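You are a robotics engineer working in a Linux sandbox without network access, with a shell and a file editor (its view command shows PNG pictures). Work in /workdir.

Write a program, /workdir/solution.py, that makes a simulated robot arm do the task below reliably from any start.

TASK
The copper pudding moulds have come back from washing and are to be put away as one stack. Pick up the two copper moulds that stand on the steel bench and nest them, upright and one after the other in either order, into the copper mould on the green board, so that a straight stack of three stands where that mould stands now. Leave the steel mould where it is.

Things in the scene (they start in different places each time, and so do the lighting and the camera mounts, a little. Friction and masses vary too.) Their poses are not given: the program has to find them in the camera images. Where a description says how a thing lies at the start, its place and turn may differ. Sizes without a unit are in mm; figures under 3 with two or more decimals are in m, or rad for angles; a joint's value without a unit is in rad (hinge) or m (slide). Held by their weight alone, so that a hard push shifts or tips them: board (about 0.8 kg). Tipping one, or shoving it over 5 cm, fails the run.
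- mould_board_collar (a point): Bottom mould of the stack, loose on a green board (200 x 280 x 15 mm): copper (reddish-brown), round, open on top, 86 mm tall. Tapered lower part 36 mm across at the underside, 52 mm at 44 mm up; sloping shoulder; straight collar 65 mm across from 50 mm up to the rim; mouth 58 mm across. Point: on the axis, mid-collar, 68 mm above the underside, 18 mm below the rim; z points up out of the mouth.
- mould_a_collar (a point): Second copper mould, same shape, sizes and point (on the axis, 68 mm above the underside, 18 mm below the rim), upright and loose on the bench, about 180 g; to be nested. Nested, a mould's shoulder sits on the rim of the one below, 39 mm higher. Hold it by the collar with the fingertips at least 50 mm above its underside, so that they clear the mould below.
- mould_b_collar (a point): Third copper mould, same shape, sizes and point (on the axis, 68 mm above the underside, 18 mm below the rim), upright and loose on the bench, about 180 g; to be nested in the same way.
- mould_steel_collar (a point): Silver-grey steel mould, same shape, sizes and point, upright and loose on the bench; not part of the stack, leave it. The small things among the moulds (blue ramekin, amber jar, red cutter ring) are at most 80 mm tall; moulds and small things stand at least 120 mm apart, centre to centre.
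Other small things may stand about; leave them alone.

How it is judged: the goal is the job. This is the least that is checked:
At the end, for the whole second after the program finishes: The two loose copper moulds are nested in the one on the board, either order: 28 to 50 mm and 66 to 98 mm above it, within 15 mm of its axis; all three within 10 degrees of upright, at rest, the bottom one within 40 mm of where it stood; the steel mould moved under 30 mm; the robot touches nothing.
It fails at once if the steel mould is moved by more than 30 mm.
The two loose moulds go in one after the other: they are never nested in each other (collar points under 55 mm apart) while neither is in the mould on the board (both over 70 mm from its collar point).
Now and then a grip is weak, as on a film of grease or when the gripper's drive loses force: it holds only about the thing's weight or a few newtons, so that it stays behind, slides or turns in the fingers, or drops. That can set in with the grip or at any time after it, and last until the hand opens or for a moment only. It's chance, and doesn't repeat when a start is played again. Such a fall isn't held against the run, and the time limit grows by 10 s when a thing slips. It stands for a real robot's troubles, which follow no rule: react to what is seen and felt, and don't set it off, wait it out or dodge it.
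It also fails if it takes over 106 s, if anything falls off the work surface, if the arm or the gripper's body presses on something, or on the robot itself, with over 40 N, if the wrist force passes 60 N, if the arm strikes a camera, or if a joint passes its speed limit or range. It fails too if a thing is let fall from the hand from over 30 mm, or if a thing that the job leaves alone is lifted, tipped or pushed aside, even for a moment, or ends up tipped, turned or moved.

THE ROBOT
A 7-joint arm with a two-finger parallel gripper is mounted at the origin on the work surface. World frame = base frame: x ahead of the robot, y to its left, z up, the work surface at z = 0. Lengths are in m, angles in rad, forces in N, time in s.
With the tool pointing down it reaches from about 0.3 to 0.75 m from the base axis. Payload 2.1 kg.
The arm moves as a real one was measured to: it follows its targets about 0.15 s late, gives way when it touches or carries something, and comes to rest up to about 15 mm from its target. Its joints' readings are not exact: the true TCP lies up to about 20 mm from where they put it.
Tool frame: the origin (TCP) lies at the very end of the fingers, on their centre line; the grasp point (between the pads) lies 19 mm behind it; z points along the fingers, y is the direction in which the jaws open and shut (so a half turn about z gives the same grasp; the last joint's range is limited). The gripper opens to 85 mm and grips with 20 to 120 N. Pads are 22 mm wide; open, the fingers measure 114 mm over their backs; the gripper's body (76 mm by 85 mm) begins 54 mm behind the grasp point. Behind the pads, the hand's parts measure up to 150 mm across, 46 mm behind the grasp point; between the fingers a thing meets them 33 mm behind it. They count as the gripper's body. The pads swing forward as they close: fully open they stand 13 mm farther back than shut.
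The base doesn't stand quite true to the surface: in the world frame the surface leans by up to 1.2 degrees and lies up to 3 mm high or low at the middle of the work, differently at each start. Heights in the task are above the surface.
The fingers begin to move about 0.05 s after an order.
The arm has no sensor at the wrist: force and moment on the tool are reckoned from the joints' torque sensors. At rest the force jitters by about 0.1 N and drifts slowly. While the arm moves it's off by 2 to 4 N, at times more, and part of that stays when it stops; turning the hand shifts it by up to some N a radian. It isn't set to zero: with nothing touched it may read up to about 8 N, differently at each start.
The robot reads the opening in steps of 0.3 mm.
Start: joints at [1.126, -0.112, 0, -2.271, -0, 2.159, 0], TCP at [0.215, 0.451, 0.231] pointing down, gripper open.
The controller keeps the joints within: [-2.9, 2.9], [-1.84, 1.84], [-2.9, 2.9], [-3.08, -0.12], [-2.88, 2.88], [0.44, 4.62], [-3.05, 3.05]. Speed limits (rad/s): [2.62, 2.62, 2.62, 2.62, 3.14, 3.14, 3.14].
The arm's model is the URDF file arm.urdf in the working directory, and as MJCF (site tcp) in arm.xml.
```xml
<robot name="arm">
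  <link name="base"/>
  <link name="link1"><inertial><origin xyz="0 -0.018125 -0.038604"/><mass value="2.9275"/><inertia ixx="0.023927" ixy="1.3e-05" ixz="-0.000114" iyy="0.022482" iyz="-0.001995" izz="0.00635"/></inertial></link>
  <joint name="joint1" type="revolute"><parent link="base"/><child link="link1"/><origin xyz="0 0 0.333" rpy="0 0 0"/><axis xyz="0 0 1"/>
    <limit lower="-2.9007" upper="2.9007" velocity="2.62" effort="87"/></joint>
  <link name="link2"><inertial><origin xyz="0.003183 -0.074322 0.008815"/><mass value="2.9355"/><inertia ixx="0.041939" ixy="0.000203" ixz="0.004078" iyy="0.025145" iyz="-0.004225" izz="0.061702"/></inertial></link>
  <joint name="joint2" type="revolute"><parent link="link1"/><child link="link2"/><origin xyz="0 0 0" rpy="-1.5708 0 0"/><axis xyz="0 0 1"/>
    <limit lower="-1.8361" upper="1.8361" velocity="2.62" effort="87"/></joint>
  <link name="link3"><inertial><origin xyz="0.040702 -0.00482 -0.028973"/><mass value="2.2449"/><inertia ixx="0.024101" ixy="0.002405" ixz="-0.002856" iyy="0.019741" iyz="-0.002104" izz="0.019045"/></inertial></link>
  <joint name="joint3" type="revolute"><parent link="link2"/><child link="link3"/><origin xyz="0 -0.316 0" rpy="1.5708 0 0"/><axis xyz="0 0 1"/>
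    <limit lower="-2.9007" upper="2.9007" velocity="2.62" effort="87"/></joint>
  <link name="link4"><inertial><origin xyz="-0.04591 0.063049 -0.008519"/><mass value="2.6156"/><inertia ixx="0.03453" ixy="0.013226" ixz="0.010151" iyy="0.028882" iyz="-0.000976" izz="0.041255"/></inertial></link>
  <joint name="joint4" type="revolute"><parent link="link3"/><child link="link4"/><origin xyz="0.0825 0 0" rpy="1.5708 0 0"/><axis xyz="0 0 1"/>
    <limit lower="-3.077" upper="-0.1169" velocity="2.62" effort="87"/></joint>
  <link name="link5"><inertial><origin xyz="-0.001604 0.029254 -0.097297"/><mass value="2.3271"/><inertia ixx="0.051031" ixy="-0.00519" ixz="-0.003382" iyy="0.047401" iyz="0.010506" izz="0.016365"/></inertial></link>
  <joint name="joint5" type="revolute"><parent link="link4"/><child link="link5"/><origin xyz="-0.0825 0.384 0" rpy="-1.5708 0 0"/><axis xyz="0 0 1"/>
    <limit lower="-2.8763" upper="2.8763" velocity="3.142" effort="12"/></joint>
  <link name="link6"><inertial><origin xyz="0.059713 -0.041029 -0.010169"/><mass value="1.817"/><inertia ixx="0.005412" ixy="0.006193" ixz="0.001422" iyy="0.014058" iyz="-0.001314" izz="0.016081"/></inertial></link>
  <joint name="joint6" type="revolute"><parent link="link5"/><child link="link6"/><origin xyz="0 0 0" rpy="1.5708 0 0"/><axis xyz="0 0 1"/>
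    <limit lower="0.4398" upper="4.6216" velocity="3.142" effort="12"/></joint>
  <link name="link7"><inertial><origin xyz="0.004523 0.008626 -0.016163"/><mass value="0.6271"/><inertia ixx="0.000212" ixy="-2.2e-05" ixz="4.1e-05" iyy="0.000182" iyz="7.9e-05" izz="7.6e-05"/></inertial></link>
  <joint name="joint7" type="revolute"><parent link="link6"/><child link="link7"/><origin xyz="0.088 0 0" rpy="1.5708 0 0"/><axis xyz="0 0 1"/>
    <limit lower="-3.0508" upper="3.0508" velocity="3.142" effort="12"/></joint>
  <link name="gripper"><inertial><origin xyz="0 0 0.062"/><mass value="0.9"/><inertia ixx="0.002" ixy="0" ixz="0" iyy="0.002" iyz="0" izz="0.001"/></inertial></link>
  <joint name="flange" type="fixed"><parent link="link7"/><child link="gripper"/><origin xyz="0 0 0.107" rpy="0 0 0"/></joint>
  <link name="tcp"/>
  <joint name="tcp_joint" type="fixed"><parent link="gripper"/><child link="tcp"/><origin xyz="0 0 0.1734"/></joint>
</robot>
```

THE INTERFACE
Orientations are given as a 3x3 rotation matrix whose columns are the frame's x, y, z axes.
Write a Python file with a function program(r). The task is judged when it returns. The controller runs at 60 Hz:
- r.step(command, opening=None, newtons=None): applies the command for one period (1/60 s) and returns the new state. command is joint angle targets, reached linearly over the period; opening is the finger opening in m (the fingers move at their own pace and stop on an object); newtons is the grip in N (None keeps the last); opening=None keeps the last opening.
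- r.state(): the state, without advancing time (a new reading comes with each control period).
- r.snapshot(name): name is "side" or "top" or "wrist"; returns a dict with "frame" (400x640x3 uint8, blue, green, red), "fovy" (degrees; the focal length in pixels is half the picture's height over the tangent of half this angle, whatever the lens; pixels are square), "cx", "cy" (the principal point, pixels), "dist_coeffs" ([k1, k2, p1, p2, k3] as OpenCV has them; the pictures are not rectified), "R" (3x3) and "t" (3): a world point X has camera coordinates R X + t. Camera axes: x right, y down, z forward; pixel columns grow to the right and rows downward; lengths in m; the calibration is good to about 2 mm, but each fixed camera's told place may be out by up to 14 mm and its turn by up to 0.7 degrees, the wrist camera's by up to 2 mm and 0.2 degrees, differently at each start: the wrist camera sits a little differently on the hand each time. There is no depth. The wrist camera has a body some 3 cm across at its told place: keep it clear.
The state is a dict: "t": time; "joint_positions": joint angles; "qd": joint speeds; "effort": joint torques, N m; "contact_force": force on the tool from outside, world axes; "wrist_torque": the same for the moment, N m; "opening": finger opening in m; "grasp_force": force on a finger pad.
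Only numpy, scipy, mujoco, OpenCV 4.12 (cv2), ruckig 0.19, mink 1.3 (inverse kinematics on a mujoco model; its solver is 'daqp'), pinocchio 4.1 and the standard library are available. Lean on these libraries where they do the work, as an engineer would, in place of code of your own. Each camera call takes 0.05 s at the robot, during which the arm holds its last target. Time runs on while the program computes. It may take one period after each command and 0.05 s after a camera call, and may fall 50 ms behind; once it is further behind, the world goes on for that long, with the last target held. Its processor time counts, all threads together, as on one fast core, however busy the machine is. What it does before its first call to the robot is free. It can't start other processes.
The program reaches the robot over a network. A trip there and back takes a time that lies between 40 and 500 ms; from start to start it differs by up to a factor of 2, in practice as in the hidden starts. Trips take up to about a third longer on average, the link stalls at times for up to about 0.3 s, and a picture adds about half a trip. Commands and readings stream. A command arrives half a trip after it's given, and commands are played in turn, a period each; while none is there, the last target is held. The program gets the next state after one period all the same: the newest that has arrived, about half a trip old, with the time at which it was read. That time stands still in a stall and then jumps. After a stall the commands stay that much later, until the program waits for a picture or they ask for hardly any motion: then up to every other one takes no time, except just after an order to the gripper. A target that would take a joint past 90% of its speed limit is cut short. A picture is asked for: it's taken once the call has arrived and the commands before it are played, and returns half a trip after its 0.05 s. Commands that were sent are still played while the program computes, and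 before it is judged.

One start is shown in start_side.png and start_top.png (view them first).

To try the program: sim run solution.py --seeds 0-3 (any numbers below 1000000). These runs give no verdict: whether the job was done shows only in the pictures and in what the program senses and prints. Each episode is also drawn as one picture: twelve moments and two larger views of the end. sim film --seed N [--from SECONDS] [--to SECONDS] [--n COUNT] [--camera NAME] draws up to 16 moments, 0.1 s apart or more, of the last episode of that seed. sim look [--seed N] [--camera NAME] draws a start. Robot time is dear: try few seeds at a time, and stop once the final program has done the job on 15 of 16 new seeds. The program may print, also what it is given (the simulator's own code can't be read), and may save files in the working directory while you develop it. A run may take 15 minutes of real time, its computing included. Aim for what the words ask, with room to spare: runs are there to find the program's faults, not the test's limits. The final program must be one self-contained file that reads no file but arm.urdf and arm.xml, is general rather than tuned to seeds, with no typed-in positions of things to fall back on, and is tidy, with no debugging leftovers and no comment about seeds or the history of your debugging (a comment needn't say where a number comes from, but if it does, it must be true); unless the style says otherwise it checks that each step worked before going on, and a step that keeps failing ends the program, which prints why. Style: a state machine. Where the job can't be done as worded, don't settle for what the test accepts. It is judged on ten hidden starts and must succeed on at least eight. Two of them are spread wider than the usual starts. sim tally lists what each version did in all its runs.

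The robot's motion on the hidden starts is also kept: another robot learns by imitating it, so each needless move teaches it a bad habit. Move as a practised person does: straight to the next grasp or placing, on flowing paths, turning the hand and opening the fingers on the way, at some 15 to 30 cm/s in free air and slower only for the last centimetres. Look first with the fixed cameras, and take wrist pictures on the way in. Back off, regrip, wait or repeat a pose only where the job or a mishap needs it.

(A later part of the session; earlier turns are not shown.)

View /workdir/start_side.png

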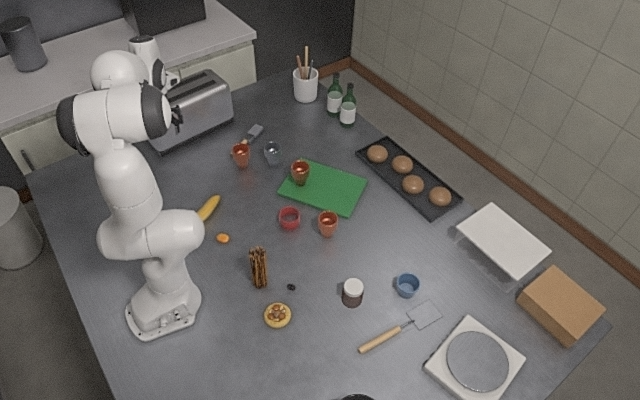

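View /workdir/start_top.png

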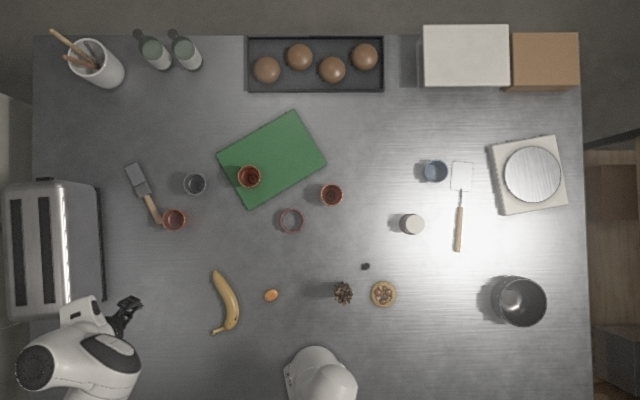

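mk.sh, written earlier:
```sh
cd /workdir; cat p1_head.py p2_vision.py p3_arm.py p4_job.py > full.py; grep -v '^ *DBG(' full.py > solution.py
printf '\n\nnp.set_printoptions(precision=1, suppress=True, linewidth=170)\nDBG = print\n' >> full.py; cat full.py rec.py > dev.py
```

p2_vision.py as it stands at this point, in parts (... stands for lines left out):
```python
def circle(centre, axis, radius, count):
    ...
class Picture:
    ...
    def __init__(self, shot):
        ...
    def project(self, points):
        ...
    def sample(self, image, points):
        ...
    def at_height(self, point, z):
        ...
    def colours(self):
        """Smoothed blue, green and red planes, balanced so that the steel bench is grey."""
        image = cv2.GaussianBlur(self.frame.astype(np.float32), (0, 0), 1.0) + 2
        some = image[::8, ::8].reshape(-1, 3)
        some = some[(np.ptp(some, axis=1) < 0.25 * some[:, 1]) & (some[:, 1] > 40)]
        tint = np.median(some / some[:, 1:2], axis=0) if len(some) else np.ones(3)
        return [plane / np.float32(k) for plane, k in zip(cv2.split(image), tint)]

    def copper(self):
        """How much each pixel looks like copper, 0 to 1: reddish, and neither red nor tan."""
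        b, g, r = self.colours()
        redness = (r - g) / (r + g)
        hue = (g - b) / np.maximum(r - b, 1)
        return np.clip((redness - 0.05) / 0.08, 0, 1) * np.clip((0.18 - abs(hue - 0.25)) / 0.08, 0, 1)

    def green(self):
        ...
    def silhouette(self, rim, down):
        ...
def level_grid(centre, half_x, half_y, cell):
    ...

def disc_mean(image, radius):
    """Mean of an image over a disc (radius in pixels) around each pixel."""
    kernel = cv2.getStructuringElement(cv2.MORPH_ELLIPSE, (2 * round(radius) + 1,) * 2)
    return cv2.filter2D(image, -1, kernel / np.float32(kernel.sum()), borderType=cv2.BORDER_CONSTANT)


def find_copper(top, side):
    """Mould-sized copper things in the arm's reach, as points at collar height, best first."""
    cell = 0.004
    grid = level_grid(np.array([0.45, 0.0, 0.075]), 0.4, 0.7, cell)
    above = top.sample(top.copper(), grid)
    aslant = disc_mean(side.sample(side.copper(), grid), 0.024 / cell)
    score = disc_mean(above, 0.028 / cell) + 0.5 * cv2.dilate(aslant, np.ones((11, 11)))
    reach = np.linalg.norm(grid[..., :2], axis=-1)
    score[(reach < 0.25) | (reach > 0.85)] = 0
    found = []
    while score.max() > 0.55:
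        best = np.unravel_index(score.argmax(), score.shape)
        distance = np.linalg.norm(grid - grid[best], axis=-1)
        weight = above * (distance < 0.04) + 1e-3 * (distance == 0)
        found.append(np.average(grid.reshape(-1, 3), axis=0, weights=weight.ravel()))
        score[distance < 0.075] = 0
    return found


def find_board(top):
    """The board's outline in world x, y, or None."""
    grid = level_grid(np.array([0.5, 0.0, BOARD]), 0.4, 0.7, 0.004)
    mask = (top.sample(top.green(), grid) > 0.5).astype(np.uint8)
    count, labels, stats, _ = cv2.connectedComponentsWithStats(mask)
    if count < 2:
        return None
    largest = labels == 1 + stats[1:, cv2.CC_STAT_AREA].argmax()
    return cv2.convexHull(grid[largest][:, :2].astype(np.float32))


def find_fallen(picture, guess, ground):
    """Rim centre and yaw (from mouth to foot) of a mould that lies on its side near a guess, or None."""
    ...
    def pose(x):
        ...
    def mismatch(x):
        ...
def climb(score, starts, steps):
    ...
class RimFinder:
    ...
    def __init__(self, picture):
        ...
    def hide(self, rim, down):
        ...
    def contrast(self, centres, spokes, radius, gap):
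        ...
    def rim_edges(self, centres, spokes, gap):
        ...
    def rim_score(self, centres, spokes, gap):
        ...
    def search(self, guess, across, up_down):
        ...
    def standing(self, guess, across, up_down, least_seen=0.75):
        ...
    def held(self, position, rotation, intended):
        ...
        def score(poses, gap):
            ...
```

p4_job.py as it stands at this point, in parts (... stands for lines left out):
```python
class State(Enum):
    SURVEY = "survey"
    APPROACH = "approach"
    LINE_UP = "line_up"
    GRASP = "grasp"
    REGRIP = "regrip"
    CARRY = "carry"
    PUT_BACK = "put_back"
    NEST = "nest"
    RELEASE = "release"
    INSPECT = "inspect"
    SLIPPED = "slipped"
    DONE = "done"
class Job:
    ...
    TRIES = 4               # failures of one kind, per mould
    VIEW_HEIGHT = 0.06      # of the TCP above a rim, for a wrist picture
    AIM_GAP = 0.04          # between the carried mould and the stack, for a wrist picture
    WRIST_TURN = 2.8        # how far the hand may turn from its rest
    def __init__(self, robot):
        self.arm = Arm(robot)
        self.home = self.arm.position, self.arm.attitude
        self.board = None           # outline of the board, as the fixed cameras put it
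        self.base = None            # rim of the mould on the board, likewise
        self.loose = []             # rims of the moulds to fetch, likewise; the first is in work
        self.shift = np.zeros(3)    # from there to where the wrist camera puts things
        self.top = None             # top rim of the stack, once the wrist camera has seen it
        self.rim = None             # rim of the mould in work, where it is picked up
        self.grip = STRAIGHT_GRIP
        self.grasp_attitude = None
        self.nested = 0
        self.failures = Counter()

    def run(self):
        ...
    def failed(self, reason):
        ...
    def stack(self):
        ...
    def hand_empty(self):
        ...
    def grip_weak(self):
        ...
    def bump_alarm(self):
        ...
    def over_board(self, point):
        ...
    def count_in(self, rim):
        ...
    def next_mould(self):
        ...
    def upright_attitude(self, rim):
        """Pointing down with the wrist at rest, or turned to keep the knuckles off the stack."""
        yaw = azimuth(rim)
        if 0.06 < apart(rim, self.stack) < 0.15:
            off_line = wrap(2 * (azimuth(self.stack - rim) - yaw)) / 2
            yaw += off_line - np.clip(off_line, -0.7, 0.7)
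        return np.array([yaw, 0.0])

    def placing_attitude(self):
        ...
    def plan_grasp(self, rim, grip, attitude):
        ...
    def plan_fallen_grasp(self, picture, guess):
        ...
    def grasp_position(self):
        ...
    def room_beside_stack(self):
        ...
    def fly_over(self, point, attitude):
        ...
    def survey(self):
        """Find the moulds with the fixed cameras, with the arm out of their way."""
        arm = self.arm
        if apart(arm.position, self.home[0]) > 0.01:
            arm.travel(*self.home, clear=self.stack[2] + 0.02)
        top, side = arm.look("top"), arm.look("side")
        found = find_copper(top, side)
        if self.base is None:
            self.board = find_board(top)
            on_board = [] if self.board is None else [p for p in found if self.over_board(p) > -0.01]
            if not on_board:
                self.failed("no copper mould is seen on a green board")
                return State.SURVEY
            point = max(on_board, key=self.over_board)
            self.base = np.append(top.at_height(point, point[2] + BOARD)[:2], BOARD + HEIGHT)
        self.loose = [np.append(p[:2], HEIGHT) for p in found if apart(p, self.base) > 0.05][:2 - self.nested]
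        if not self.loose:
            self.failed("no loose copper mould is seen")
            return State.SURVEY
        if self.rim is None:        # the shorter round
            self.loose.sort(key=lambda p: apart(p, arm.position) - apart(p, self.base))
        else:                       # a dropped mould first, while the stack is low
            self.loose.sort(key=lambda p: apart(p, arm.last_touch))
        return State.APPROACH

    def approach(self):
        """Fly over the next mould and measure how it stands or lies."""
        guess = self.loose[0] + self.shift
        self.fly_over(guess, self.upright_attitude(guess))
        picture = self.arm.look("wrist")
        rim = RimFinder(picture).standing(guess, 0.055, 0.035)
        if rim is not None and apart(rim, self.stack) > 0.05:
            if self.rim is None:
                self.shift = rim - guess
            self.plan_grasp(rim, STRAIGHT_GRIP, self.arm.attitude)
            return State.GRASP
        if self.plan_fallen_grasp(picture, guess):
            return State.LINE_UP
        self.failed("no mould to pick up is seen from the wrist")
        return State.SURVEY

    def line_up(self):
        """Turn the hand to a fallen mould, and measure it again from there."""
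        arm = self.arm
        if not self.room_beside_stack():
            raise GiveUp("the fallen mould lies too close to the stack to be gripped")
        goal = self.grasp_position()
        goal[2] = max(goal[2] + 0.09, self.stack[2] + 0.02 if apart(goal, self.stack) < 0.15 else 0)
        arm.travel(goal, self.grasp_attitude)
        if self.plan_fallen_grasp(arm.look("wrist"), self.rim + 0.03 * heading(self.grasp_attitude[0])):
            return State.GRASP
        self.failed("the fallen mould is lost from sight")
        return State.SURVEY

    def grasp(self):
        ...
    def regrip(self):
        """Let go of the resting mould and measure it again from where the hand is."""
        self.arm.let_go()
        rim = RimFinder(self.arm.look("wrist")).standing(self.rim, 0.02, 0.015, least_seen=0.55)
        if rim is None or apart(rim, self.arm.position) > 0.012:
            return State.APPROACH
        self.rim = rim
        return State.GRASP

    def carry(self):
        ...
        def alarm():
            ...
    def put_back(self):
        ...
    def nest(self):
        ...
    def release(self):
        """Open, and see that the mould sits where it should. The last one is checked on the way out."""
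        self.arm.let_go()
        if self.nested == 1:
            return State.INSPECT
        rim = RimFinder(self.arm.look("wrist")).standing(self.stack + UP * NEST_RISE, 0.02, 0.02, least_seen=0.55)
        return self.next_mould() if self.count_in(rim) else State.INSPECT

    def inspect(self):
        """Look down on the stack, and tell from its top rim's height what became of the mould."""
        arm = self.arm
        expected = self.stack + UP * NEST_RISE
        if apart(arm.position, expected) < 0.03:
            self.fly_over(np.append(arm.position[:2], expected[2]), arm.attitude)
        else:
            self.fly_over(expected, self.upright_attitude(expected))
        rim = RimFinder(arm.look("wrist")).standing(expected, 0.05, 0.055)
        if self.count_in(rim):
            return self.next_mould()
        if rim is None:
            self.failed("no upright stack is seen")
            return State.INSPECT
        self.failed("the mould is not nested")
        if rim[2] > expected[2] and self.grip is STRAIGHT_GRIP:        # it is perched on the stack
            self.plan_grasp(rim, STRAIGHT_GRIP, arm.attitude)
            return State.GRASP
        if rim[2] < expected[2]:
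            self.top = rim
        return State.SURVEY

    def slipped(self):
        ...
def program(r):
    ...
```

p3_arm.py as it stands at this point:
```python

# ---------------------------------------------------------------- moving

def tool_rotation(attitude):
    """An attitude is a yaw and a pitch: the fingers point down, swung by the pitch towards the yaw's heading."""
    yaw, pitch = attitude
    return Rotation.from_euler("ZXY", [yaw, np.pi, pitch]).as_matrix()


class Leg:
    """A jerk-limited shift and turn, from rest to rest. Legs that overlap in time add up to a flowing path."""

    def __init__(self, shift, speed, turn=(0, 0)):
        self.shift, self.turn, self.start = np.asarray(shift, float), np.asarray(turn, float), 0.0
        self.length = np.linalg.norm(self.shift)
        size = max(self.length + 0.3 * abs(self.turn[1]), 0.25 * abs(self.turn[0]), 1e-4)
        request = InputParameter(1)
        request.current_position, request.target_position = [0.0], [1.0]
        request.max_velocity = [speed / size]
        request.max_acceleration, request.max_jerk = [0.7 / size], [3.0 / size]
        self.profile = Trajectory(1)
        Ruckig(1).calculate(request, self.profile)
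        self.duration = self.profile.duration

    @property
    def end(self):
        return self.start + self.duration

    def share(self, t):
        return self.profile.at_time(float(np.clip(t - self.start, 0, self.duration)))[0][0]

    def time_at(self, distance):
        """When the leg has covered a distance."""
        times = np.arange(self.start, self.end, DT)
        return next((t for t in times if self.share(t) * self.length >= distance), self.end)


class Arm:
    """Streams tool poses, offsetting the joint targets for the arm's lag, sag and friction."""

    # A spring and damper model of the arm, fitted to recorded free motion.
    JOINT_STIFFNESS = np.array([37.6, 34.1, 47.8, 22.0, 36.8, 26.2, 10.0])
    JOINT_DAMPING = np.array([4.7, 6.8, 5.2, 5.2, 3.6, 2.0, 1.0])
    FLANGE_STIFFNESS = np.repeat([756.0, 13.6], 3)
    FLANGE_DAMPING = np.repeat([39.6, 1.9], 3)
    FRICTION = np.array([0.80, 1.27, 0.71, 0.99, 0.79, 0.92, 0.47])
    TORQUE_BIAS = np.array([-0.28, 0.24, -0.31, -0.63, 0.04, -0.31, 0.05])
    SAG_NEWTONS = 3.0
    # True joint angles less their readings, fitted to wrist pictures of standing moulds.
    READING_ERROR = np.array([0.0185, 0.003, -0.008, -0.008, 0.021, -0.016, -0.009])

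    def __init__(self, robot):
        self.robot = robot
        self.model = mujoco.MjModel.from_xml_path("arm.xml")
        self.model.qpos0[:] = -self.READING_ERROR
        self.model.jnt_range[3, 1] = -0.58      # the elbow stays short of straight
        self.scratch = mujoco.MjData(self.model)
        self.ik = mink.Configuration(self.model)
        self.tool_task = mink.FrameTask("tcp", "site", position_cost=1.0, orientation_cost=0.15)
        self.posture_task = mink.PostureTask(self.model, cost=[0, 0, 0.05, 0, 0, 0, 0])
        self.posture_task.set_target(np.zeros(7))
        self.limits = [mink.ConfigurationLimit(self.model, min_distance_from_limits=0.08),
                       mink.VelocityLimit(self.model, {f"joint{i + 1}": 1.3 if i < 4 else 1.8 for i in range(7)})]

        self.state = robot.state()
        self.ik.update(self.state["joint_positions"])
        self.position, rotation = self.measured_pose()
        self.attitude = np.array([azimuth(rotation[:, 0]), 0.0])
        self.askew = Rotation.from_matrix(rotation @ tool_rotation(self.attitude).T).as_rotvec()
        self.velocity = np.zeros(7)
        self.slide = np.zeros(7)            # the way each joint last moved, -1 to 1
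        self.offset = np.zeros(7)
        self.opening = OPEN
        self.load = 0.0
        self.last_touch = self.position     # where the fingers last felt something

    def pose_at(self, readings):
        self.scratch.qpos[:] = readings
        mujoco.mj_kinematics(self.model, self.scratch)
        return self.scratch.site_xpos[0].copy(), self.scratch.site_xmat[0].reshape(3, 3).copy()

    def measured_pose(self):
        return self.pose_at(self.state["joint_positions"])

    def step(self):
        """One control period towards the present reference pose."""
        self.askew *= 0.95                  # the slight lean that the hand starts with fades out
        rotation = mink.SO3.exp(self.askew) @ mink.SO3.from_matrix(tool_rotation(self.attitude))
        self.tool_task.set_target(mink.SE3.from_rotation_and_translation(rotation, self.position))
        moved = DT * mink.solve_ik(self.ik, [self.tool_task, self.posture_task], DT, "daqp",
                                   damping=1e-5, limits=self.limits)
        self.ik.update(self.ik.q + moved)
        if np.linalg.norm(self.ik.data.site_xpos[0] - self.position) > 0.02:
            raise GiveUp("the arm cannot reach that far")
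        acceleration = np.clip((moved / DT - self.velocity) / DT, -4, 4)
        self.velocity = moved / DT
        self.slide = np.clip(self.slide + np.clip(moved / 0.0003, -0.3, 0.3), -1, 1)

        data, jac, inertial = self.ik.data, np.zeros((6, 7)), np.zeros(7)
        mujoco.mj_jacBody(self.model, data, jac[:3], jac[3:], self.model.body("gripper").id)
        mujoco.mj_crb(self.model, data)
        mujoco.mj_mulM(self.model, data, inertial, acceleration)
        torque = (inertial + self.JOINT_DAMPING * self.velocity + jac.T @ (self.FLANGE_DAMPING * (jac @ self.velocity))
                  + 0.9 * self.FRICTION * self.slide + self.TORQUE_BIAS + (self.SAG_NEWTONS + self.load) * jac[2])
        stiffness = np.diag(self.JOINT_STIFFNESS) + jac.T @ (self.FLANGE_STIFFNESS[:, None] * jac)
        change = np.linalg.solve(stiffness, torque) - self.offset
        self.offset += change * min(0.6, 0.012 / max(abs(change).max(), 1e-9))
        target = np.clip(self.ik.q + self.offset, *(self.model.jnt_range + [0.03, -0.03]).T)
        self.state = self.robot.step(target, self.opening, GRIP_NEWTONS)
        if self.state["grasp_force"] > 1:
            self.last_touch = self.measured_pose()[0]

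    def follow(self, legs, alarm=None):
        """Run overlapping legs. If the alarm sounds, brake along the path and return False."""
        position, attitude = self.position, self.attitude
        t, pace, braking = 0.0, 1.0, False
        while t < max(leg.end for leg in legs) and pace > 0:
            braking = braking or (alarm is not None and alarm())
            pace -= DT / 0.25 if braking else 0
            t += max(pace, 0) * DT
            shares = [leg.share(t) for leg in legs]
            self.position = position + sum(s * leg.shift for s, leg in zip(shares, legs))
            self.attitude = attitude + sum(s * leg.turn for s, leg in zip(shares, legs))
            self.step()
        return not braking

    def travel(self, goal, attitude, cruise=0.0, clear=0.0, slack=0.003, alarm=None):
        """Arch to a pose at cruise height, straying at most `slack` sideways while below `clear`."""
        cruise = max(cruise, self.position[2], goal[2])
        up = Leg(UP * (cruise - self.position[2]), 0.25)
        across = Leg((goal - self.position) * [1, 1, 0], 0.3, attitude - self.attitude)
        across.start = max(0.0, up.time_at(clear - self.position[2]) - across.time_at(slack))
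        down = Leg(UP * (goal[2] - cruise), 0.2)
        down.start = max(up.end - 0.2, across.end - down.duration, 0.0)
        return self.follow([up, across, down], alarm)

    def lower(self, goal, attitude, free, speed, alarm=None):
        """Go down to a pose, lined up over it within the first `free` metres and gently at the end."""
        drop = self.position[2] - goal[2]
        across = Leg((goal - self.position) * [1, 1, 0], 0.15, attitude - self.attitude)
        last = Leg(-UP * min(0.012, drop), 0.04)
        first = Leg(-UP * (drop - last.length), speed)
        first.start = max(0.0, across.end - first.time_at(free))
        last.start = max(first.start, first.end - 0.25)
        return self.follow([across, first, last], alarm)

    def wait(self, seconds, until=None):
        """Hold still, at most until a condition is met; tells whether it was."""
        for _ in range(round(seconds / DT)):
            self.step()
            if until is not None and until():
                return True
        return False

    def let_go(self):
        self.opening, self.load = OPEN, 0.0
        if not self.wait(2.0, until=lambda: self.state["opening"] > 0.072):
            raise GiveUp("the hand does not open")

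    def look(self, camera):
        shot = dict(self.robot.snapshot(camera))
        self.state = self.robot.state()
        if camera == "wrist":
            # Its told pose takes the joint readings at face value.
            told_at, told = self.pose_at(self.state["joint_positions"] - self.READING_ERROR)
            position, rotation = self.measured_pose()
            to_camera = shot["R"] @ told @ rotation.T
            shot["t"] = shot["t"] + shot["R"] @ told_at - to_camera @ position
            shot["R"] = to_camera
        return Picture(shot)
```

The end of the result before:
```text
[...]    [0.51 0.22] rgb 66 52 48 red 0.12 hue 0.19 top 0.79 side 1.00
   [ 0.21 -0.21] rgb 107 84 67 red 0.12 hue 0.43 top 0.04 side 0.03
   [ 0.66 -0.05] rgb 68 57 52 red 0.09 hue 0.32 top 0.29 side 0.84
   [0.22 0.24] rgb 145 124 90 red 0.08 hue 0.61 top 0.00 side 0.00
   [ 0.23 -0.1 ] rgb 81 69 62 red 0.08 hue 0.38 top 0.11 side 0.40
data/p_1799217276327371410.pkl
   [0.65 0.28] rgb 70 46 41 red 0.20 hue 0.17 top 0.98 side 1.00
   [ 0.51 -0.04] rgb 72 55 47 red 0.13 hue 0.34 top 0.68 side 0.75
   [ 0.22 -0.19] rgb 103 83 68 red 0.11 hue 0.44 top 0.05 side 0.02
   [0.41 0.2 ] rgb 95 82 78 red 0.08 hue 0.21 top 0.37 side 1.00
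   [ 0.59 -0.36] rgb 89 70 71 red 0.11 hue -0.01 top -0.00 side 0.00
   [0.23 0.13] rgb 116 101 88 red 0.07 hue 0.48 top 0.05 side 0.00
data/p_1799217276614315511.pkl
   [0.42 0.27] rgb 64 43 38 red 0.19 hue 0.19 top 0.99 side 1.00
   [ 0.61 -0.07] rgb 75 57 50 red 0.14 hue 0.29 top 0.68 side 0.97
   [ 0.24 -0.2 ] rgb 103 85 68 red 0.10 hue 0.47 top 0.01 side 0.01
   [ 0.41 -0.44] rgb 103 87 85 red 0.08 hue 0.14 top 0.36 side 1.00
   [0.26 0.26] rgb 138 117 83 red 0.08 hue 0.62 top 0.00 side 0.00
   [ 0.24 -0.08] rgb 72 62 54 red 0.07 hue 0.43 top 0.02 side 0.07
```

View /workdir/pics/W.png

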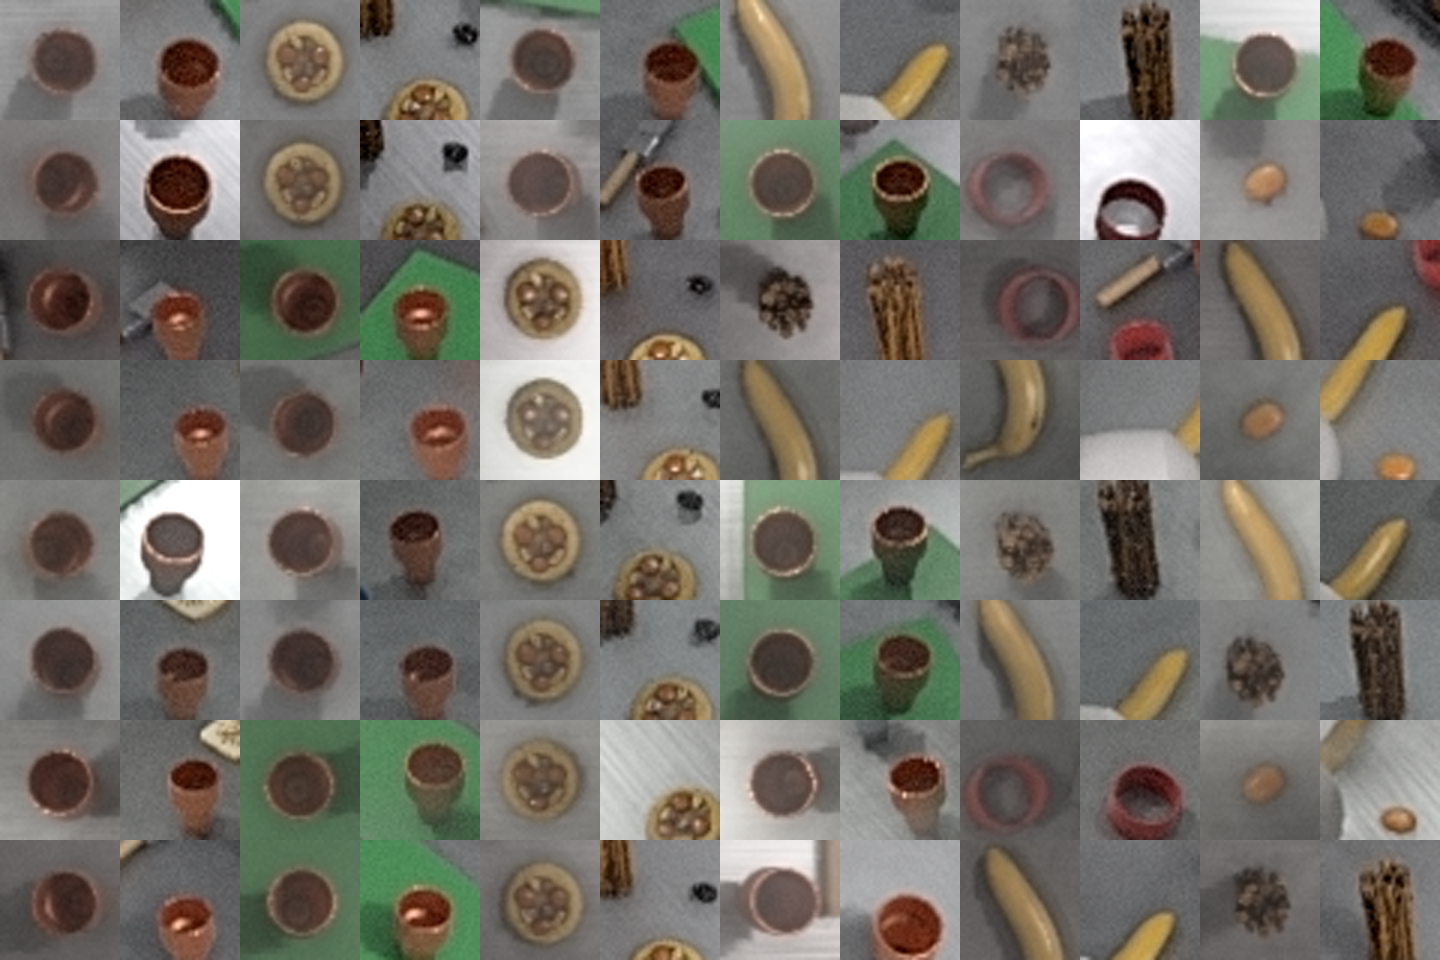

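```bash
cd /workdir; python - <<'E'
def rep(a,b):
    global s
    assert s.count(a)==1,a
    s=s.replace(a,b)
s=open('p2_vision.py').read()
i=s.index('def find_copper');j=s.index('def find_board')
s=s[:i]+'''def find_copper(top, side):
    """Mould-sized copper things in the arm's reach, as points at collar height, best first.

    Glare can wash a mould's colour out in either picture, so a clear sight in one is enough.
    """
    cell = 0.004
    grid = level_grid(np.array([0.45, 0.0, 0.075]), 0.4, 0.7, cell)
    faint = top.sample(top.copper(least_redness=0.01), grid)
    aslant = disc_mean(side.sample(side.copper(), grid), 0.024 / cell)
    score = (0.7 * disc_mean(top.sample(top.copper(), grid), 0.028 / cell) + 0.3 * disc_mean(faint, 0.028 / cell)
             + 0.1 * aslant + 0.7 * cv2.dilate(aslant, np.ones((11, 11))))      # the cameras disagree by some cm
    reach = np.linalg.norm(grid[..., :2], axis=-1)
    score[(reach < 0.25) | (reach > 0.85)] = 0
    points, score, weight = grid.reshape(-1, 3), score.ravel(), (faint + 0.05 * aslant).ravel() + 1e-6
    found = []
    while score.max() > 0.55:
        point = points[score.argmax()]
        DBG('copper', point[:2] * 1e3, round(score.max(), 2))
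        score[np.linalg.norm(points - point, axis=1) < 0.08] = 0
        for _ in range(3):
            near = np.linalg.norm(points - point, axis=1) < 0.042
            point = np.average(points[near], axis=0, weights=weight[near])
        found.append(point)
    return found


'''+s[j:]
rep("def copper(self):","def copper(self, least_redness=0.05):")
rep("(redness - 0.05) / 0.08, 0, 1) * np.clip((0.18","(redness - least_redness) / 0.08, 0, 1) * np.clip((0.18")
rep("        return np.clip((redness - least_redness) / 0.08, 0, 1) * np.clip((0.18 - abs(hue - 0.25)) / 0.08, 0, 1)","        return (np.clip((redness - least_redness) / 0.08, 0, 1)\n                * np.clip((0.18 - abs(hue - 0.25)) / 0.08, 0, 1))")
open('p2_vision.py','w').write(s)
s=open('p4_job.py').read()
rep('''            point = max(on_board, key=self.over_board)
''','''            point = on_board[0]
''')
rep('''        self.loose = [np.append(p[:2], HEIGHT) for p in found if apart(p, self.base) > 0.05][:2 - self.nested]
''','''        found.sort(key=lambda p: sum(apart(p, spot) < 0.03 for spot in self.false_leads))
        self.loose = [np.append(p[:2], HEIGHT) for p in found if apart(p, self.base) > 0.05][:2 - self.nested]
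''')
rep('''        self.shift = np.zeros(3) ''','''        self.false_leads = []       # places, likewise, where the wrist camera saw no mould
        self.shift = np.zeros(3) ''')
i=s.index("        self.fly_over(guess, self.upright");j=s.index("    def line_up")
s=s[:i]+'''        attitude = self.upright_attitude(guess)
        for aside in (0.0, 0.04):           # a second viewpoint gets round glare
            self.fly_over(guess + aside * heading(attitude[0] + np.pi / 2), attitude)
            picture = self.arm.look("wrist")
            rim = RimFinder(picture).standing(guess, 0.055, 0.035)
            if rim is not None and apart(rim, self.stack) > 0.05:
                if self.rim is None:
                    self.shift = rim - guess
                self.plan_grasp(rim, STRAIGHT_GRIP, attitude)
                return State.GRASP
            if self.plan_fallen_grasp(picture, guess):
                return State.LINE_UP
        self.failed("no mould to pick up is seen from the wrist")
        self.false_leads.append(self.loose[0])
        return State.SURVEY

'''+s[j:]
rep('''        if apart(arm.position, expected) < 0.03:
            self.fly_over(np.append(arm.position[:2], expected[2]), arm.attitude)
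''','''        if apart(arm.position, expected) < 0.06:
            self.fly_over(np.append(arm.position[:2], expected[2]), arm.attitude)
''')
rep('''            self.failed("no upright stack is seen")
''','''            self.failed("no upright stack is seen")
            arm.travel(arm.position + 0.018 * heading(arm.attitude[0] + np.pi / 2), arm.attitude)
''')
open('p4_job.py','w').write(s)
E
sh mk.sh; cat > t8.py <<'E'
import pickle,glob
import full
from full import *
sets=[(o['top'],o['side']) for o in map(lambda f:pickle.load(open(f,'rb')),sorted(glob.glob('data/p_*'))+sorted(glob.glob('p_old/*')))]
seen=set()
for f in sorted(glob.glob('old/r_16*')+glob.glob('data/r_*')):
    S=pickle.load(open(f,'rb'))['snaps']
    for a,b in zip(S,S[1:]):
        if a[0]=='top' and (a[1]>0 or tuple(a[2]['t']) not in seen): sets.append((a[2],b[2]));seen.add(tuple(a[2]['t']))
for t,s in sets:
    L=[];full.DBG=lambda _,p,q:L.append((p,q));T=Picture(t);F=find_copper(T,Picture(s));B=find_board(T)
    print(' | '.join('%.2f (%d,%d) mv%d in%d'%(q,*x[:2]*1e3,np.linalg.norm(p-x[:2]*1e3),1e3*cv2.pointPolygonTest(B,tuple(x[:2]),True)) for (p,q),x in zip(L,F)))
E
python t8.py
```

```text
1.54 (423,-169) mv3 in-111 | 1.45 (494,35) mv1 in-55 | 0.97 (715,-78) mv3 in17 | 0.66 (488,24) mv67 in-59
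1.73 (356,-283) mv1 in-236 | 1.33 (465,320) mv1 in-105 | 0.95 (522,112) mv5 in84 | 0.73 (456,303) mv61 in-89
1.79 (538,391) mv0 in-103 | 1.56 (542,169) mv1 in50 | 1.04 (352,-256) mv3 in-329 | 0.82 (527,362) mv51 in-81 | 0.70 (334,-272) mv62 in-353
1.75 (598,281) mv1 in-233 | 1.65 (434,108) mv0 in-105 | 0.83 (600,-45) mv6 in89 | 0.78 (589,261) mv60 in-212 | 0.74 (427,86) mv58 in-102 | 0.67 (427,282) mv46 in-250
1.60 (517,315) mv0 in-207 | 1.20 (555,-257) mv3 in-95 | 1.07 (631,72) mv4 in35
1.67 (644,199) mv1 in-132 | 1.65 (510,224) mv0 in-174 | 1.05 (663,-50) mv2 in94 | 0.73 (634,187) mv63 in-119 | 0.71 (502,209) mv64 in-166
1.77 (654,277) mv4 in-147 | 1.30 (414,193) mv1 in-68 | 1.25 (504,-38) mv6 in80 | 0.72 (647,265) mv63 in-133
1.77 (420,268) mv1 in-176 | 1.45 (613,-67) mv0 in69 | 1.26 (405,-434) mv1 in-329 | 0.80 (416,245) mv57 in-161 | 0.64 (398,-447) mv68 in-344
1.76 (432,108) mv1 in-136 | 1.76 (492,-350) mv5 in-405 | 1.65 (605,267) mv0 in60 | 0.76 (427,89) mv60 in-146 | 0.64 (487,-365) mv68 in-421
1.79 (613,-352) mv3 in-136 | 1.79 (362,-248) mv0 in-86 | 1.56 (476,-76) mv1 in46
1.79 (520,396) mv3 in-319 | 1.79 (513,210) mv1 in-134 | 1.47 (570,-80) mv0 in54 | 0.68 (516,384) mv64 in-306 | 0.58 (507,200) mv67 in-123
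1.78 (506,-301) mv2 in-238 | 1.78 (587,362) mv2 in-150 | 1.60 (609,135) mv0 in66 | 0.78 (574,342) mv59 in-130 | 0.57 (495,-308) mv70 in-246
1.79 (488,407) mv4 in-254 | 1.79 (452,90) mv1 in-64 | 1.50 (607,75) mv1 in74 | 0.75 (483,392) mv60 in-242 | 0.73 (429,271) mv24 in-178 | 0.65 (445,81) mv66 in-65
1.78 (483,317) mv3 in-286 | 1.71 (423,-38) mv2 in-108 | 1.48 (728,-58) mv2 in13 | 0.74 (492,332) mv63 in-296 | 0.72 (748,-37) mv56 in-3 | 0.60 (429,-31) mv68 in-106
1.78 (460,-342) mv2 in-226 | 1.77 (543,-176) mv1 in-56 | 1.29 (587,-41) mv5 in75
1.76 (614,287) mv0 in-155 | 1.41 (480,-397) mv3 in-237 | 1.04 (577,-58) mv6 in92
1.79 (602,353) mv2 in-174 | 1.78 (544,155) mv1 in-59 | 1.55 (679,65) mv2 in95 | 0.79 (591,335) mv58 in-158 | 0.73 (535,143) mv64 in-63
1.75 (606,-360) mv0 in-125 | 1.72 (539,72) mv3 in-58 | 1.35 (621,-140) mv0 in62 | 0.68 (525,65) mv64 in-67 | 0.56 (593,-361) mv68 in-128
1.78 (582,335) mv0 in-283 | 1.78 (383,-320) mv1 in-142 | 1.57 (649,-145) mv4 in28
1.79 (643,267) mv2 in-179 | 1.79 (429,186) mv1 in-120 | 1.29 (579,-80) mv11 in90 | 0.60 (654,275) mv68 in-188
1.75 (352,315) mv1 in-278 | 1.55 (425,33) mv1 in-157 | 1.30 (693,-27) mv4 in60 | 0.72 (350,299) mv64 in-273 | 0.61 (419,23) mv68 in-162
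1.79 (577,296) mv0 in-162 | 1.78 (549,-348) mv3 in-196 | 1.62 (571,6) mv2 in55 | 0.81 (456,241) mv14 in-130 | 0.66 (567,278) mv60 in-146
1.57 (468,155) mv1 in-63 | 1.46 (504,284) mv1 in-129 | 0.86 (634,-38) mv9 in81 | 0.66 (464,141) mv64 in-66
1.52 (468,155) mv1 in-63 | 0.88 (648,-23) mv17 in79 | 0.64 (464,141) mv64 in-66
0.85 (657,-23) mv28 in71 | 0.79 (713,45) mv20 in18
0.86 (657,-23) mv23 in71 | 0.80 (712,44) mv16 in18
0.84 (657,-23) mv23 in71 | 0.80 (712,45) mv15 in18
0.85 (656,-23) mv24 in71 | 0.80 (712,45) mv15 in18
1.79 (365,-333) mv2 in-279 | 1.77 (473,136) mv0 in-129 | 1.63 (693,91) mv0 in30 | 0.72 (466,122) mv65 in-133
1.79 (365,-333) mv2 in-279 | 1.66 (500,148) mv2 in-105 | 1.64 (703,89) mv1 in30 | 0.77 (484,131) mv59 in-116 | 0.70 (516,133) mv62 in-86
1.78 (582,335) mv0 in-283 | 1.78 (383,-320) mv1 in-142 | 1.57 (649,-145) mv4 in28
1.78 (383,-320) mv1 in-142 | 1.74 (633,155) mv1 in-108 | 1.56 (649,-145) mv4 in28 | 0.69 (623,133) mv56 in-86
1.75 (606,-360) mv0 in-125 | 1.72 (539,72) mv3 in-58 | 1.35 (621,-140) mv0 in62 | 0.68 (525,65) mv64 in-67 | 0.56 (593,-361) mv68 in-128
1.75 (606,-360) mv0 in-125 | 1.67 (478,-106) mv8 in-85 | 1.37 (622,-144) mv0 in62 | 0.72 (457,-114) mv66 in-104 | 0.57 (593,-361) mv68 in-129
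1.75 (606,-360) mv1 in-125 | 1.67 (478,-106) mv8 in-85 | 1.38 (622,-144) mv0 in62 | 0.72 (457,-114) mv66 in-104 | 0.57 (593,-361) mv68 in-128
1.75 (606,-360) mv0 in-125 | 1.67 (478,-106) mv8 in-85 | 1.38 (622,-144) mv0 in62 | 0.72 (457,-114) mv66 in-104 | 0.57 (593,-361) mv68 in-129
1.79 (643,267) mv2 in-179 | 1.79 (429,186) mv1 in-120 | 1.29 (579,-80) mv11 in90 | 0.60 (654,275) mv68 in-188
1.79 (643,267) mv2 in-179 | 1.61 (516,-47) mv4 in52 | 1.38 (578,-82) mv11 in90 | 0.59 (654,275) mv68 in-188
1.66 (607,-125) mv3 in56 | 1.60 (513,-46) mv1 in49 | 0.71 (627,-150) mv53 in24
1.65 (607,-125) mv3 in57 | 1.60 (513,-46) mv1 in49 | 0.70 (627,-151) mv53 in24
1.66 (607,-125) mv3 in57 | 1.60 (513,-46) mv1 in49 | 0.70 (627,-151) mv53 in24
1.79 (364,370) mv2 in-146 | 1.78 (396,-133) mv3 in-246 | 1.63 (551,205) mv2 in50 | 0.75 (359,350) mv62 in-137
1.78 (396,-133) mv3 in-246 | 1.72 (415,321) mv5 in-72 | 1.65 (552,205) mv2 in50 | 0.75 (408,304) mv62 in-69
1.79 (365,-333) mv2 in-279 | 1.73 (649,218) mv1 in-85 | 1.47 (768,54) mv2 in24 | 0.81 (638,198) mv55 in-63
1.78 (383,-320) mv1 in-142 | 1.76 (591,207) mv4 in-156 | 1.56 (649,-146) mv4 in28 | 0.61 (593,184) mv59 in-134
1.78 (396,-133) mv3 in-246 | 1.57 (599,136) mv4 in64 | 1.56 (540,243) mv6 in55 | 0.63 (523,246) mv63 in41
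1.74 (476,-112) mv2 in-98 | 1.69 (623,-245) mv3 in-146 | 1.61 (629,-27) mv0 in54 | 0.76 (608,-256) mv62 in-160 | 0.70 (464,-123) mv67 in-113
1.73 (623,-245) mv3 in-146 | 1.60 (631,-26) mv2 in56 | 1.58 (497,-182) mv9 in-126 | 0.76 (608,-256) mv62 in-160 | 0.74 (475,-205) mv59 in-158
```

```bash
cd /workdir; python - <<'E'
def rep(a,b):
    global s
    assert s.count(a)==1,a
    s=s.replace(a,b)
s=open('p2_vision.py').read()
i=s.index('    faint = top.sample');j=s.index('def find_board')
s=s[:i]+'''    faint = top.sample(top.copper(least_redness=0.01), grid)
    above = disc_mean(0.7 * top.sample(top.copper(), grid) + 0.3 * faint, 0.028 / cell)
    unexplained = side.sample(side.copper(), grid)

    def distance(point):
        return np.hypot(grid[..., 0] - point[0], grid[..., 1] - point[1])

    allowed = (distance([0, 0]) > 0.25) & (distance([0, 0]) < 0.85)
    found = []
    for _ in range(5):
        aslant = disc_mean(unexplained, 0.024 / cell)
        nearby = cv2.dilate(aslant, np.ones((11, 11)))       # the cameras disagree by some centimetres
        score = allowed * (above + 0.1 * aslant + 0.7 * nearby)
        if score.max() < 0.55:
            break
        point = grid[np.unravel_index(score.argmax(), score.shape)]
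        DBG('copper', point[:2] * 1e3, round(score.max(), 2))
        for _ in range(3):
            near = distance(point) < 0.042
            point = np.average(grid[near], axis=0, weights=faint[near] + 0.05 * aslant[near] + 1e-6)
        found.append(point)
        allowed &= distance(point) > 0.065
        for height, radius in ((0.085, 0.05), (0.05, 0.045), (0.02, 0.04)):     # its body, as the side camera sees it
            unexplained[distance(side.at_height(np.append(point[:2], height), point[2])) < radius] = 0
    return found


'''+s[j:]
open('p2_vision.py','w').write(s)
s=open('p4_job.py').read()
rep("            if self.plan_fallen_grasp(picture, guess):","            if self.rim is not None and self.plan_fallen_grasp(picture, guess):     # none lies before the first grasp")
open('p4_job.py','w').write(s)
E
sh mk.sh; python t8.py
```

```text
1.54 (423,-169) mv3 in-111 | 1.45 (494,35) mv1 in-55 | 0.97 (715,-78) mv3 in17
1.73 (356,-283) mv1 in-236 | 1.33 (465,320) mv1 in-105 | 0.95 (522,112) mv5 in84
1.79 (538,391) mv0 in-103 | 1.56 (542,169) mv1 in50 | 1.04 (352,-256) mv3 in-329
1.75 (598,281) mv1 in-233 | 1.65 (434,108) mv0 in-105 | 0.83 (600,-45) mv6 in89 | 0.67 (427,282) mv46 in-250
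1.60 (517,315) mv0 in-207 | 1.20 (555,-257) mv3 in-95 | 1.07 (631,72) mv4 in35
1.67 (644,199) mv1 in-132 | 1.65 (510,224) mv0 in-174 | 1.05 (663,-50) mv2 in94
1.77 (654,277) mv4 in-147 | 1.30 (414,193) mv1 in-68 | 1.25 (504,-38) mv6 in80
1.77 (420,268) mv1 in-176 | 1.45 (613,-67) mv0 in69 | 1.26 (405,-434) mv1 in-329
1.76 (432,108) mv1 in-136 | 1.76 (492,-350) mv5 in-405 | 1.65 (605,267) mv0 in60
1.79 (613,-352) mv3 in-136 | 1.79 (362,-248) mv0 in-86 | 1.56 (476,-76) mv1 in46
1.79 (520,396) mv3 in-319 | 1.79 (513,210) mv1 in-134 | 1.47 (570,-80) mv0 in54
1.78 (506,-301) mv2 in-238 | 1.78 (587,362) mv2 in-150 | 1.60 (609,135) mv0 in66
1.79 (488,407) mv4 in-254 | 1.79 (452,90) mv1 in-64 | 1.50 (607,75) mv1 in74 | 0.73 (429,271) mv24 in-178
1.78 (483,317) mv3 in-286 | 1.71 (423,-38) mv2 in-108 | 1.48 (728,-58) mv2 in13
1.78 (460,-342) mv2 in-226 | 1.77 (543,-176) mv1 in-56 | 1.29 (587,-41) mv5 in75
1.76 (614,287) mv0 in-155 | 1.41 (480,-397) mv3 in-237 | 1.04 (577,-58) mv6 in92
1.79 (602,353) mv2 in-174 | 1.78 (544,155) mv1 in-59 | 1.55 (679,65) mv2 in95
1.75 (606,-360) mv0 in-125 | 1.72 (539,72) mv3 in-58 | 1.35 (621,-140) mv0 in62
1.78 (582,335) mv0 in-283 | 1.78 (383,-320) mv1 in-142 | 1.57 (649,-145) mv4 in28
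1.79 (643,267) mv2 in-179 | 1.79 (429,186) mv1 in-120 | 1.29 (579,-80) mv11 in90
1.75 (352,315) mv1 in-278 | 1.55 (425,33) mv1 in-157 | 1.30 (693,-27) mv4 in60
1.79 (577,296) mv0 in-162 | 1.78 (549,-348) mv3 in-196 | 1.62 (571,6) mv2 in55 | 0.81 (456,241) mv14 in-130
1.57 (468,155) mv1 in-63 | 1.46 (504,284) mv1 in-129 | 0.86 (634,-38) mv9 in81
1.52 (468,155) mv1 in-63 | 0.88 (648,-23) mv17 in79
0.85 (657,-23) mv28 in71 | 0.80 (713,45) mv6 in17
0.86 (657,-23) mv23 in71 | 0.80 (714,45) mv6 in17
0.84 (657,-23) mv23 in71 | 0.80 (714,45) mv7 in16
0.85 (656,-23) mv24 in71 | 0.80 (714,45) mv4 in17
1.79 (365,-333) mv2 in-279 | 1.77 (473,136) mv0 in-129 | 1.63 (693,91) mv0 in30
1.79 (365,-333) mv2 in-279 | 1.66 (500,148) mv2 in-105 | 1.64 (703,89) mv1 in30
1.78 (582,335) mv0 in-283 | 1.78 (383,-320) mv1 in-142 | 1.57 (649,-145) mv4 in28
1.78 (383,-320) mv1 in-142 | 1.74 (633,155) mv1 in-108 | 1.56 (649,-145) mv4 in28
1.75 (606,-360) mv0 in-125 | 1.72 (539,72) mv3 in-58 | 1.35 (621,-140) mv0 in62
1.75 (606,-360) mv0 in-125 | 1.67 (478,-106) mv8 in-85 | 1.37 (622,-144) mv0 in62
1.75 (606,-360) mv1 in-125 | 1.67 (478,-106) mv8 in-85 | 1.38 (622,-144) mv0 in62
1.75 (606,-360) mv0 in-125 | 1.67 (478,-106) mv8 in-85 | 1.38 (622,-144) mv0 in62
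1.79 (643,267) mv2 in-179 | 1.79 (429,186) mv1 in-120 | 1.29 (579,-80) mv11 in90
1.79 (643,267) mv2 in-179 | 1.61 (516,-47) mv4 in52 | 1.41 (578,-82) mv7 in90
1.66 (607,-125) mv3 in56 | 1.60 (513,-46) mv1 in49 | 0.80 (624,-148) mv37 in28
1.65 (607,-125) mv3 in57 | 1.60 (513,-46) mv1 in49 | 0.79 (625,-148) mv37 in28
1.66 (607,-125) mv3 in57 | 1.60 (513,-46) mv1 in49 | 0.80 (625,-148) mv37 in28
1.79 (364,370) mv2 in-146 | 1.78 (396,-133) mv3 in-246 | 1.63 (551,205) mv2 in50
1.78 (396,-133) mv3 in-246 | 1.72 (415,321) mv5 in-72 | 1.65 (552,205) mv2 in50
1.79 (365,-333) mv2 in-279 | 1.73 (649,218) mv1 in-85 | 1.47 (768,54) mv2 in24
1.78 (383,-320) mv1 in-142 | 1.76 (591,207) mv4 in-156 | 1.56 (649,-146) mv4 in28
1.78 (396,-133) mv3 in-246 | 1.57 (599,136) mv4 in64 | 1.56 (540,243) mv6 in55
1.74 (476,-112) mv2 in-98 | 1.69 (623,-245) mv3 in-146 | 1.61 (629,-27) mv0 in54
1.73 (623,-245) mv3 in-146 | 1.60 (631,-26) mv2 in56 | 1.58 (497,-182) mv9 in-126
```

```bash
cd /workdir; python - <<'E'
def rep(a,b):
    global s
    assert s.count(a)==1,a
    s=s.replace(a,b)
s=open('p3_arm.py').read()
rep('''        last = Leg(-UP * min(0.012, drop), 0.04)
''','''        last = Leg(-UP * np.clip(drop, 0, 0.012), 0.04)
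''')
i=s.index("    def let_go");j=s.index("    def look")
s=s[:i]+'''    def let_go(self, look):
        """Open the hand; if asked, take a wrist picture while word of the opening is on its way."""
        def is_open():
            return self.state["opening"] > 0.072

        self.opening, self.load = OPEN, 0.0
        self.wait(0.2)
        picture = self.look("wrist") if look else None
        if not (is_open() or self.wait(2.0, until=is_open)):
            raise GiveUp("the hand does not open")
        return picture

'''+s[j:]
open('p3_arm.py','w').write(s)
s=open('p4_job.py').read()
rep('''        self.arm.let_go()
        rim = RimFinder(self.arm.look("wrist")).standing(self.rim,''','''        rim = RimFinder(self.arm.let_go(look=True)).standing(self.rim,''')
rep('''        self.arm.let_go()
        if self.nested == 1:
            return State.INSPECT
        rim = RimFinder(self.arm.look("wrist")).standing(''','''        picture = self.arm.let_go(look=self.nested == 0)
        if picture is None:
            return State.INSPECT
        rim = RimFinder(picture).standing(''')
rep('''        yaw = azimuth(rim)
        if 0.06 < apart(rim, self.stack) < 0.15:
            off_line = wrap(2 * (azimuth(self.stack - rim) - yaw)) / 2
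            yaw += off_line - np.clip(off_line, -0.7, 0.7)
''','''        yaw, distance = azimuth(rim), apart(rim, self.stack)
        if 0.06 < distance < 0.15:
            off_line = wrap(2 * (azimuth(self.stack - rim) - yaw)) / 2
            leeway = np.interp(distance, [0.08, 0.12, 0.15], [0, 0.7, np.pi / 2])
            yaw += off_line - np.clip(off_line, -leeway, leeway)
''')
open('p4_job.py','w').write(s)
E
sh mk.sh; mv data/r_* old/; sed -i 's/WHEN + 20/WHEN + LEN/' mishap.py
sim run dev.py --seeds 219,245,222,217 | grep -v -e copper\ \\[ -e open\ [0-9]
t(){ (cat full.py; echo "KIND='$1';WHEN=$2;GRIP_NO=$3;LEN=$5"; cat mishap.py rec.py) > m.py; sim run m.py --seeds $4 | grep -v copper\ \\[; }
t open 75 1 18 3; t open 150 1 17 20
```

```text
seed 219: ran (21.64 s, 0.29 s of it while the program computed)
  peaks (forces smoothed over 0.04 s; joint_speed as a share of its limit): {'wrist_N': 9.62, 'joint_speed': 0.35}
  printed:
    log /workdir/data/r_17427349.pkl
    standing [606.9 274.9  87.2] [ 8.5 -6.4  1.2] 0.99
    held [ 0.2 -0.4 -1.1] 0.0 0.71
    standing [592.6 -52.1 100.4] [-14.3  -0.9  -1.8] 0.72
    standing [591.5 -51.7 140.1] [-1.1  0.4  0.7] 0.88
    standing [440.2 101.6  84. ] [-3.1 -0.3 -3.2] 0.99
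    held [-0.2 -0.3 -2.5] -0.6 0.7
    standing [592.2 -52.3 142.2] [ 0.8 -0.6  2.1] 0.58
    standing [591.9 -52.5 179.5] [-0.3 -0.2 -1.7] 1.0
    The three copper moulds are stacked.
seed 245: ran (22.56 s, 0.43 s of it while the program computed)
  peaks (forces smoothed over 0.04 s; joint_speed as a share of its limit): {'wrist_N': 10.7, 'joint_speed': 0.46}
  printed:
    log /workdir/data/r_17428333.pkl
    standing [494.6  39.4  83.8] [-0.2  4.2 -2.2] 1.0
    held [-0.7  1.6 -0.4] 0.0 0.79
    standing [698.9 -72.2 100. ] [-13.    1.5   1.3] 0.71
    standing [698.8 -70.9 141.3] [-0.1  1.4  2.3] 0.83
    standing [ 422.6 -163.5   85.1] [-0.5  1.9  1.3] 1.0
    held [ 0.3  1.4 -1.1] -0.6 0.77
    standing [699.2 -72.  139.2] [ 0.4 -1.2 -2.1] 0.61
    standing [698.7 -71.9 179.6] [-0.5  0.2  1.3] 1.0
    The three copper moulds are stacked.
seed 222: ran (20.21 s, 0.28 s of it while the program computed)
  peaks (forces smoothed over 0.04 s; joint_speed as a share of its limit): {'wrist_N': 10.37, 'joint_speed': 0.27}
  printed:
    log /workdir/data/r_17427827.pkl
    standing [471.4 332.2  84.6] [ 5.9 11.2 -1.4] 0.96
    held [ 0.2 -1.7 -2.6] -1.7 0.78
    standing [520.5 117.1 100.5] [-6.6 -5.9  1. ] 0.66
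    standing [522.5 116.  141. ] [ 2.  -1.   1.5] 0.8
    standing [ 359.4 -276.3   89.3] [-3.3 -3.9  4.8] 0.93
    held [-0.  -1.3 -2.6] -1.1 0.81
    standing [520.5 117.4 142.3] [-2.   1.4  1.3] 0.59
    standing [520.5 117.5 180.3] [ 0.   0.1 -0.9] 1.0
    The three copper moulds are stacked.
seed 217: ran (21.42 s, 0.35 s of it while the program computed)
  peaks (forces smoothed over 0.04 s; joint_speed as a share of its limit): {'wrist_N': 10.26, 'joint_speed': 0.27}
  printed:
    log /workdir/data/r_17427045.pkl
    standing [539.7 377.9  82. ] [  0.9 -13.7  -4. ] 0.96
    held [-0.2  0.2 -0.3] -0.6 0.64
    standing [539.5 151.  100.4] [-2.4 -3.3  3.4] 0.59
    standing [540.8 151.4 139.7] [1.3 0.4 0.3] 0.78
    standing [ 345.2 -284.9   91.3] [ -7.8 -14.3   9.3] 1.0
    held [ 0.3  0.1 -0.7] 0.6 0.63
    standing [539.8 151.5 139.3] [-0.9  0.1 -0.4] 0.62
    standing [539.6 151.5 180.1] [-0.3 -0.   1.8] 1.0
    The three copper moulds are stacked.
seed 217 drawn, picture: /workdir/pics/film_56_217.png
seed 219 drawn, picture: /workdir/pics/film_56_219.png
seed 222 drawn, picture: /workdir/pics/film_56_222.png
seed 245 drawn, picture: /workdir/pics/film_56_245.png
4 run
seed 18: ran (12.1 s, 0.48 s of it while the program computed)
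  peaks (forces smoothed over 0.04 s; joint_speed as a share of its limit): {'wrist_N': 7.55, 'joint_speed': 0.27}
  printed:
    log /workdir/data/r_17510439.pkl
    0.0 survey [0. 0. 0.] open 85.4
    0.5 approach [0. 0. 0.] open 85.4
    standing [547.3 362.7  90.8] [-4.3 -3.   4.8] 1.0
    3.0 grasp [1.8 2.8 2.5] open 84.9
    4.8 carry [-0.7  0.1 -0.1] open 62.8
    MISHAP open
    6.7 slipped [0.4 0.9 3.1] open 13.4
    6.7 s: the mould slipped out of the hand
    6.7 inspect [0.4 0.9 3.1] open 13.4
    standing [668.  227.8 185.8] [-15.6  42.8  41. ] 0.05
    7.4 s: no upright stack is seen
    8.1 inspect [ 2.  -5.3 -0.5] open 84.9
    standing [750.  192.1 114.3] [ 66.4   7.1 -30.5] 0.0
    8.5 s: no upright stack is seen
    9.1 inspect [ 1.9 -6.3 -0.1] open 84.9
    standing [746.4 180.6 125.1] [ 62.8  -4.4 -19.7] 0.0
    9.6 s: no upright stack is seen
    10.2 inspect [ 1.3 -6.   0.2] open 84.9
    standing [740.5 188.2 135. ] [56.9  3.2 -9.8] 0.03
    10.6 s: no upright stack is seen
    Giving up: no upright stack is seen (4 times).
seed 18 drawn, picture: /workdir/pics/film_57_18.png
1 run
seed 17: ran (20.1 s, 0.3 s of it while the program computed)
  peaks (forces smoothed over 0.04 s; joint_speed as a share of its limit): {'wrist_N': 22.25, 'joint_speed': 0.33}
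  printed:
    log /workdir/data/r_17549542.pkl
    0.0 survey [0. 0. 0.] open 85.4
    0.6 approach [ 0. -0. -0.] open 85.4
    standing [515.8 273.8  92.1] [ 11.7 -10.3   6.1] 0.98
    2.7 grasp [ 0.4  0.4 -0.3] open 84.9
    4.4 carry [ 0.  -0.8 -0.1] open 63.1
    6.6 nest [-10.8  30.1   2.3] open 63.1
    held [0.5 1.  0. ] -0.6 0.75
    standing [635.  -41.6 104.2] [-8.2  6.2 -2.9] 0.71
    MISHAP open
    8.4 slipped [ 4.1 -5.1 25. ] open 13.7
    8.4 s: the mould slipped out of the hand
    9.3 inspect [ 1.6  0.2 -8. ] open 0.0
    standing [641.8 -25.5 142.4] [ 6.8 16.1 -0.8] 0.88
    9.8 approach [0.  0.3 1.2] open 28.4
    standing [481.5 145.3  89. ] [ 1.2 -0.1 -3. ] 0.98
    11.6 grasp [-1.  -0.3 -0.3] open 84.9
    13.3 carry [-0.3 -0.8 -0.3] open 63.9
    15.1 nest [-5.5  6.2  0. ] open 63.9
    held [ 0.5 -1.2 -0.8] -1.1 0.73
    standing [641.6 -25.4 143.8] [-0.3  0.   1.5] 0.59
    16.9 release [-0.5 -0.5  7.3] open 63.9
    17.3 inspect [-0.1 -0.6  1.7] open 74.3
    standing [641.5 -26.4 180.4] [-0.1 -1.  -2.5] 1.0
    The three copper moulds are stacked.
seed 17 drawn, picture: /workdir/pics/film_58_17.png
1 run
```

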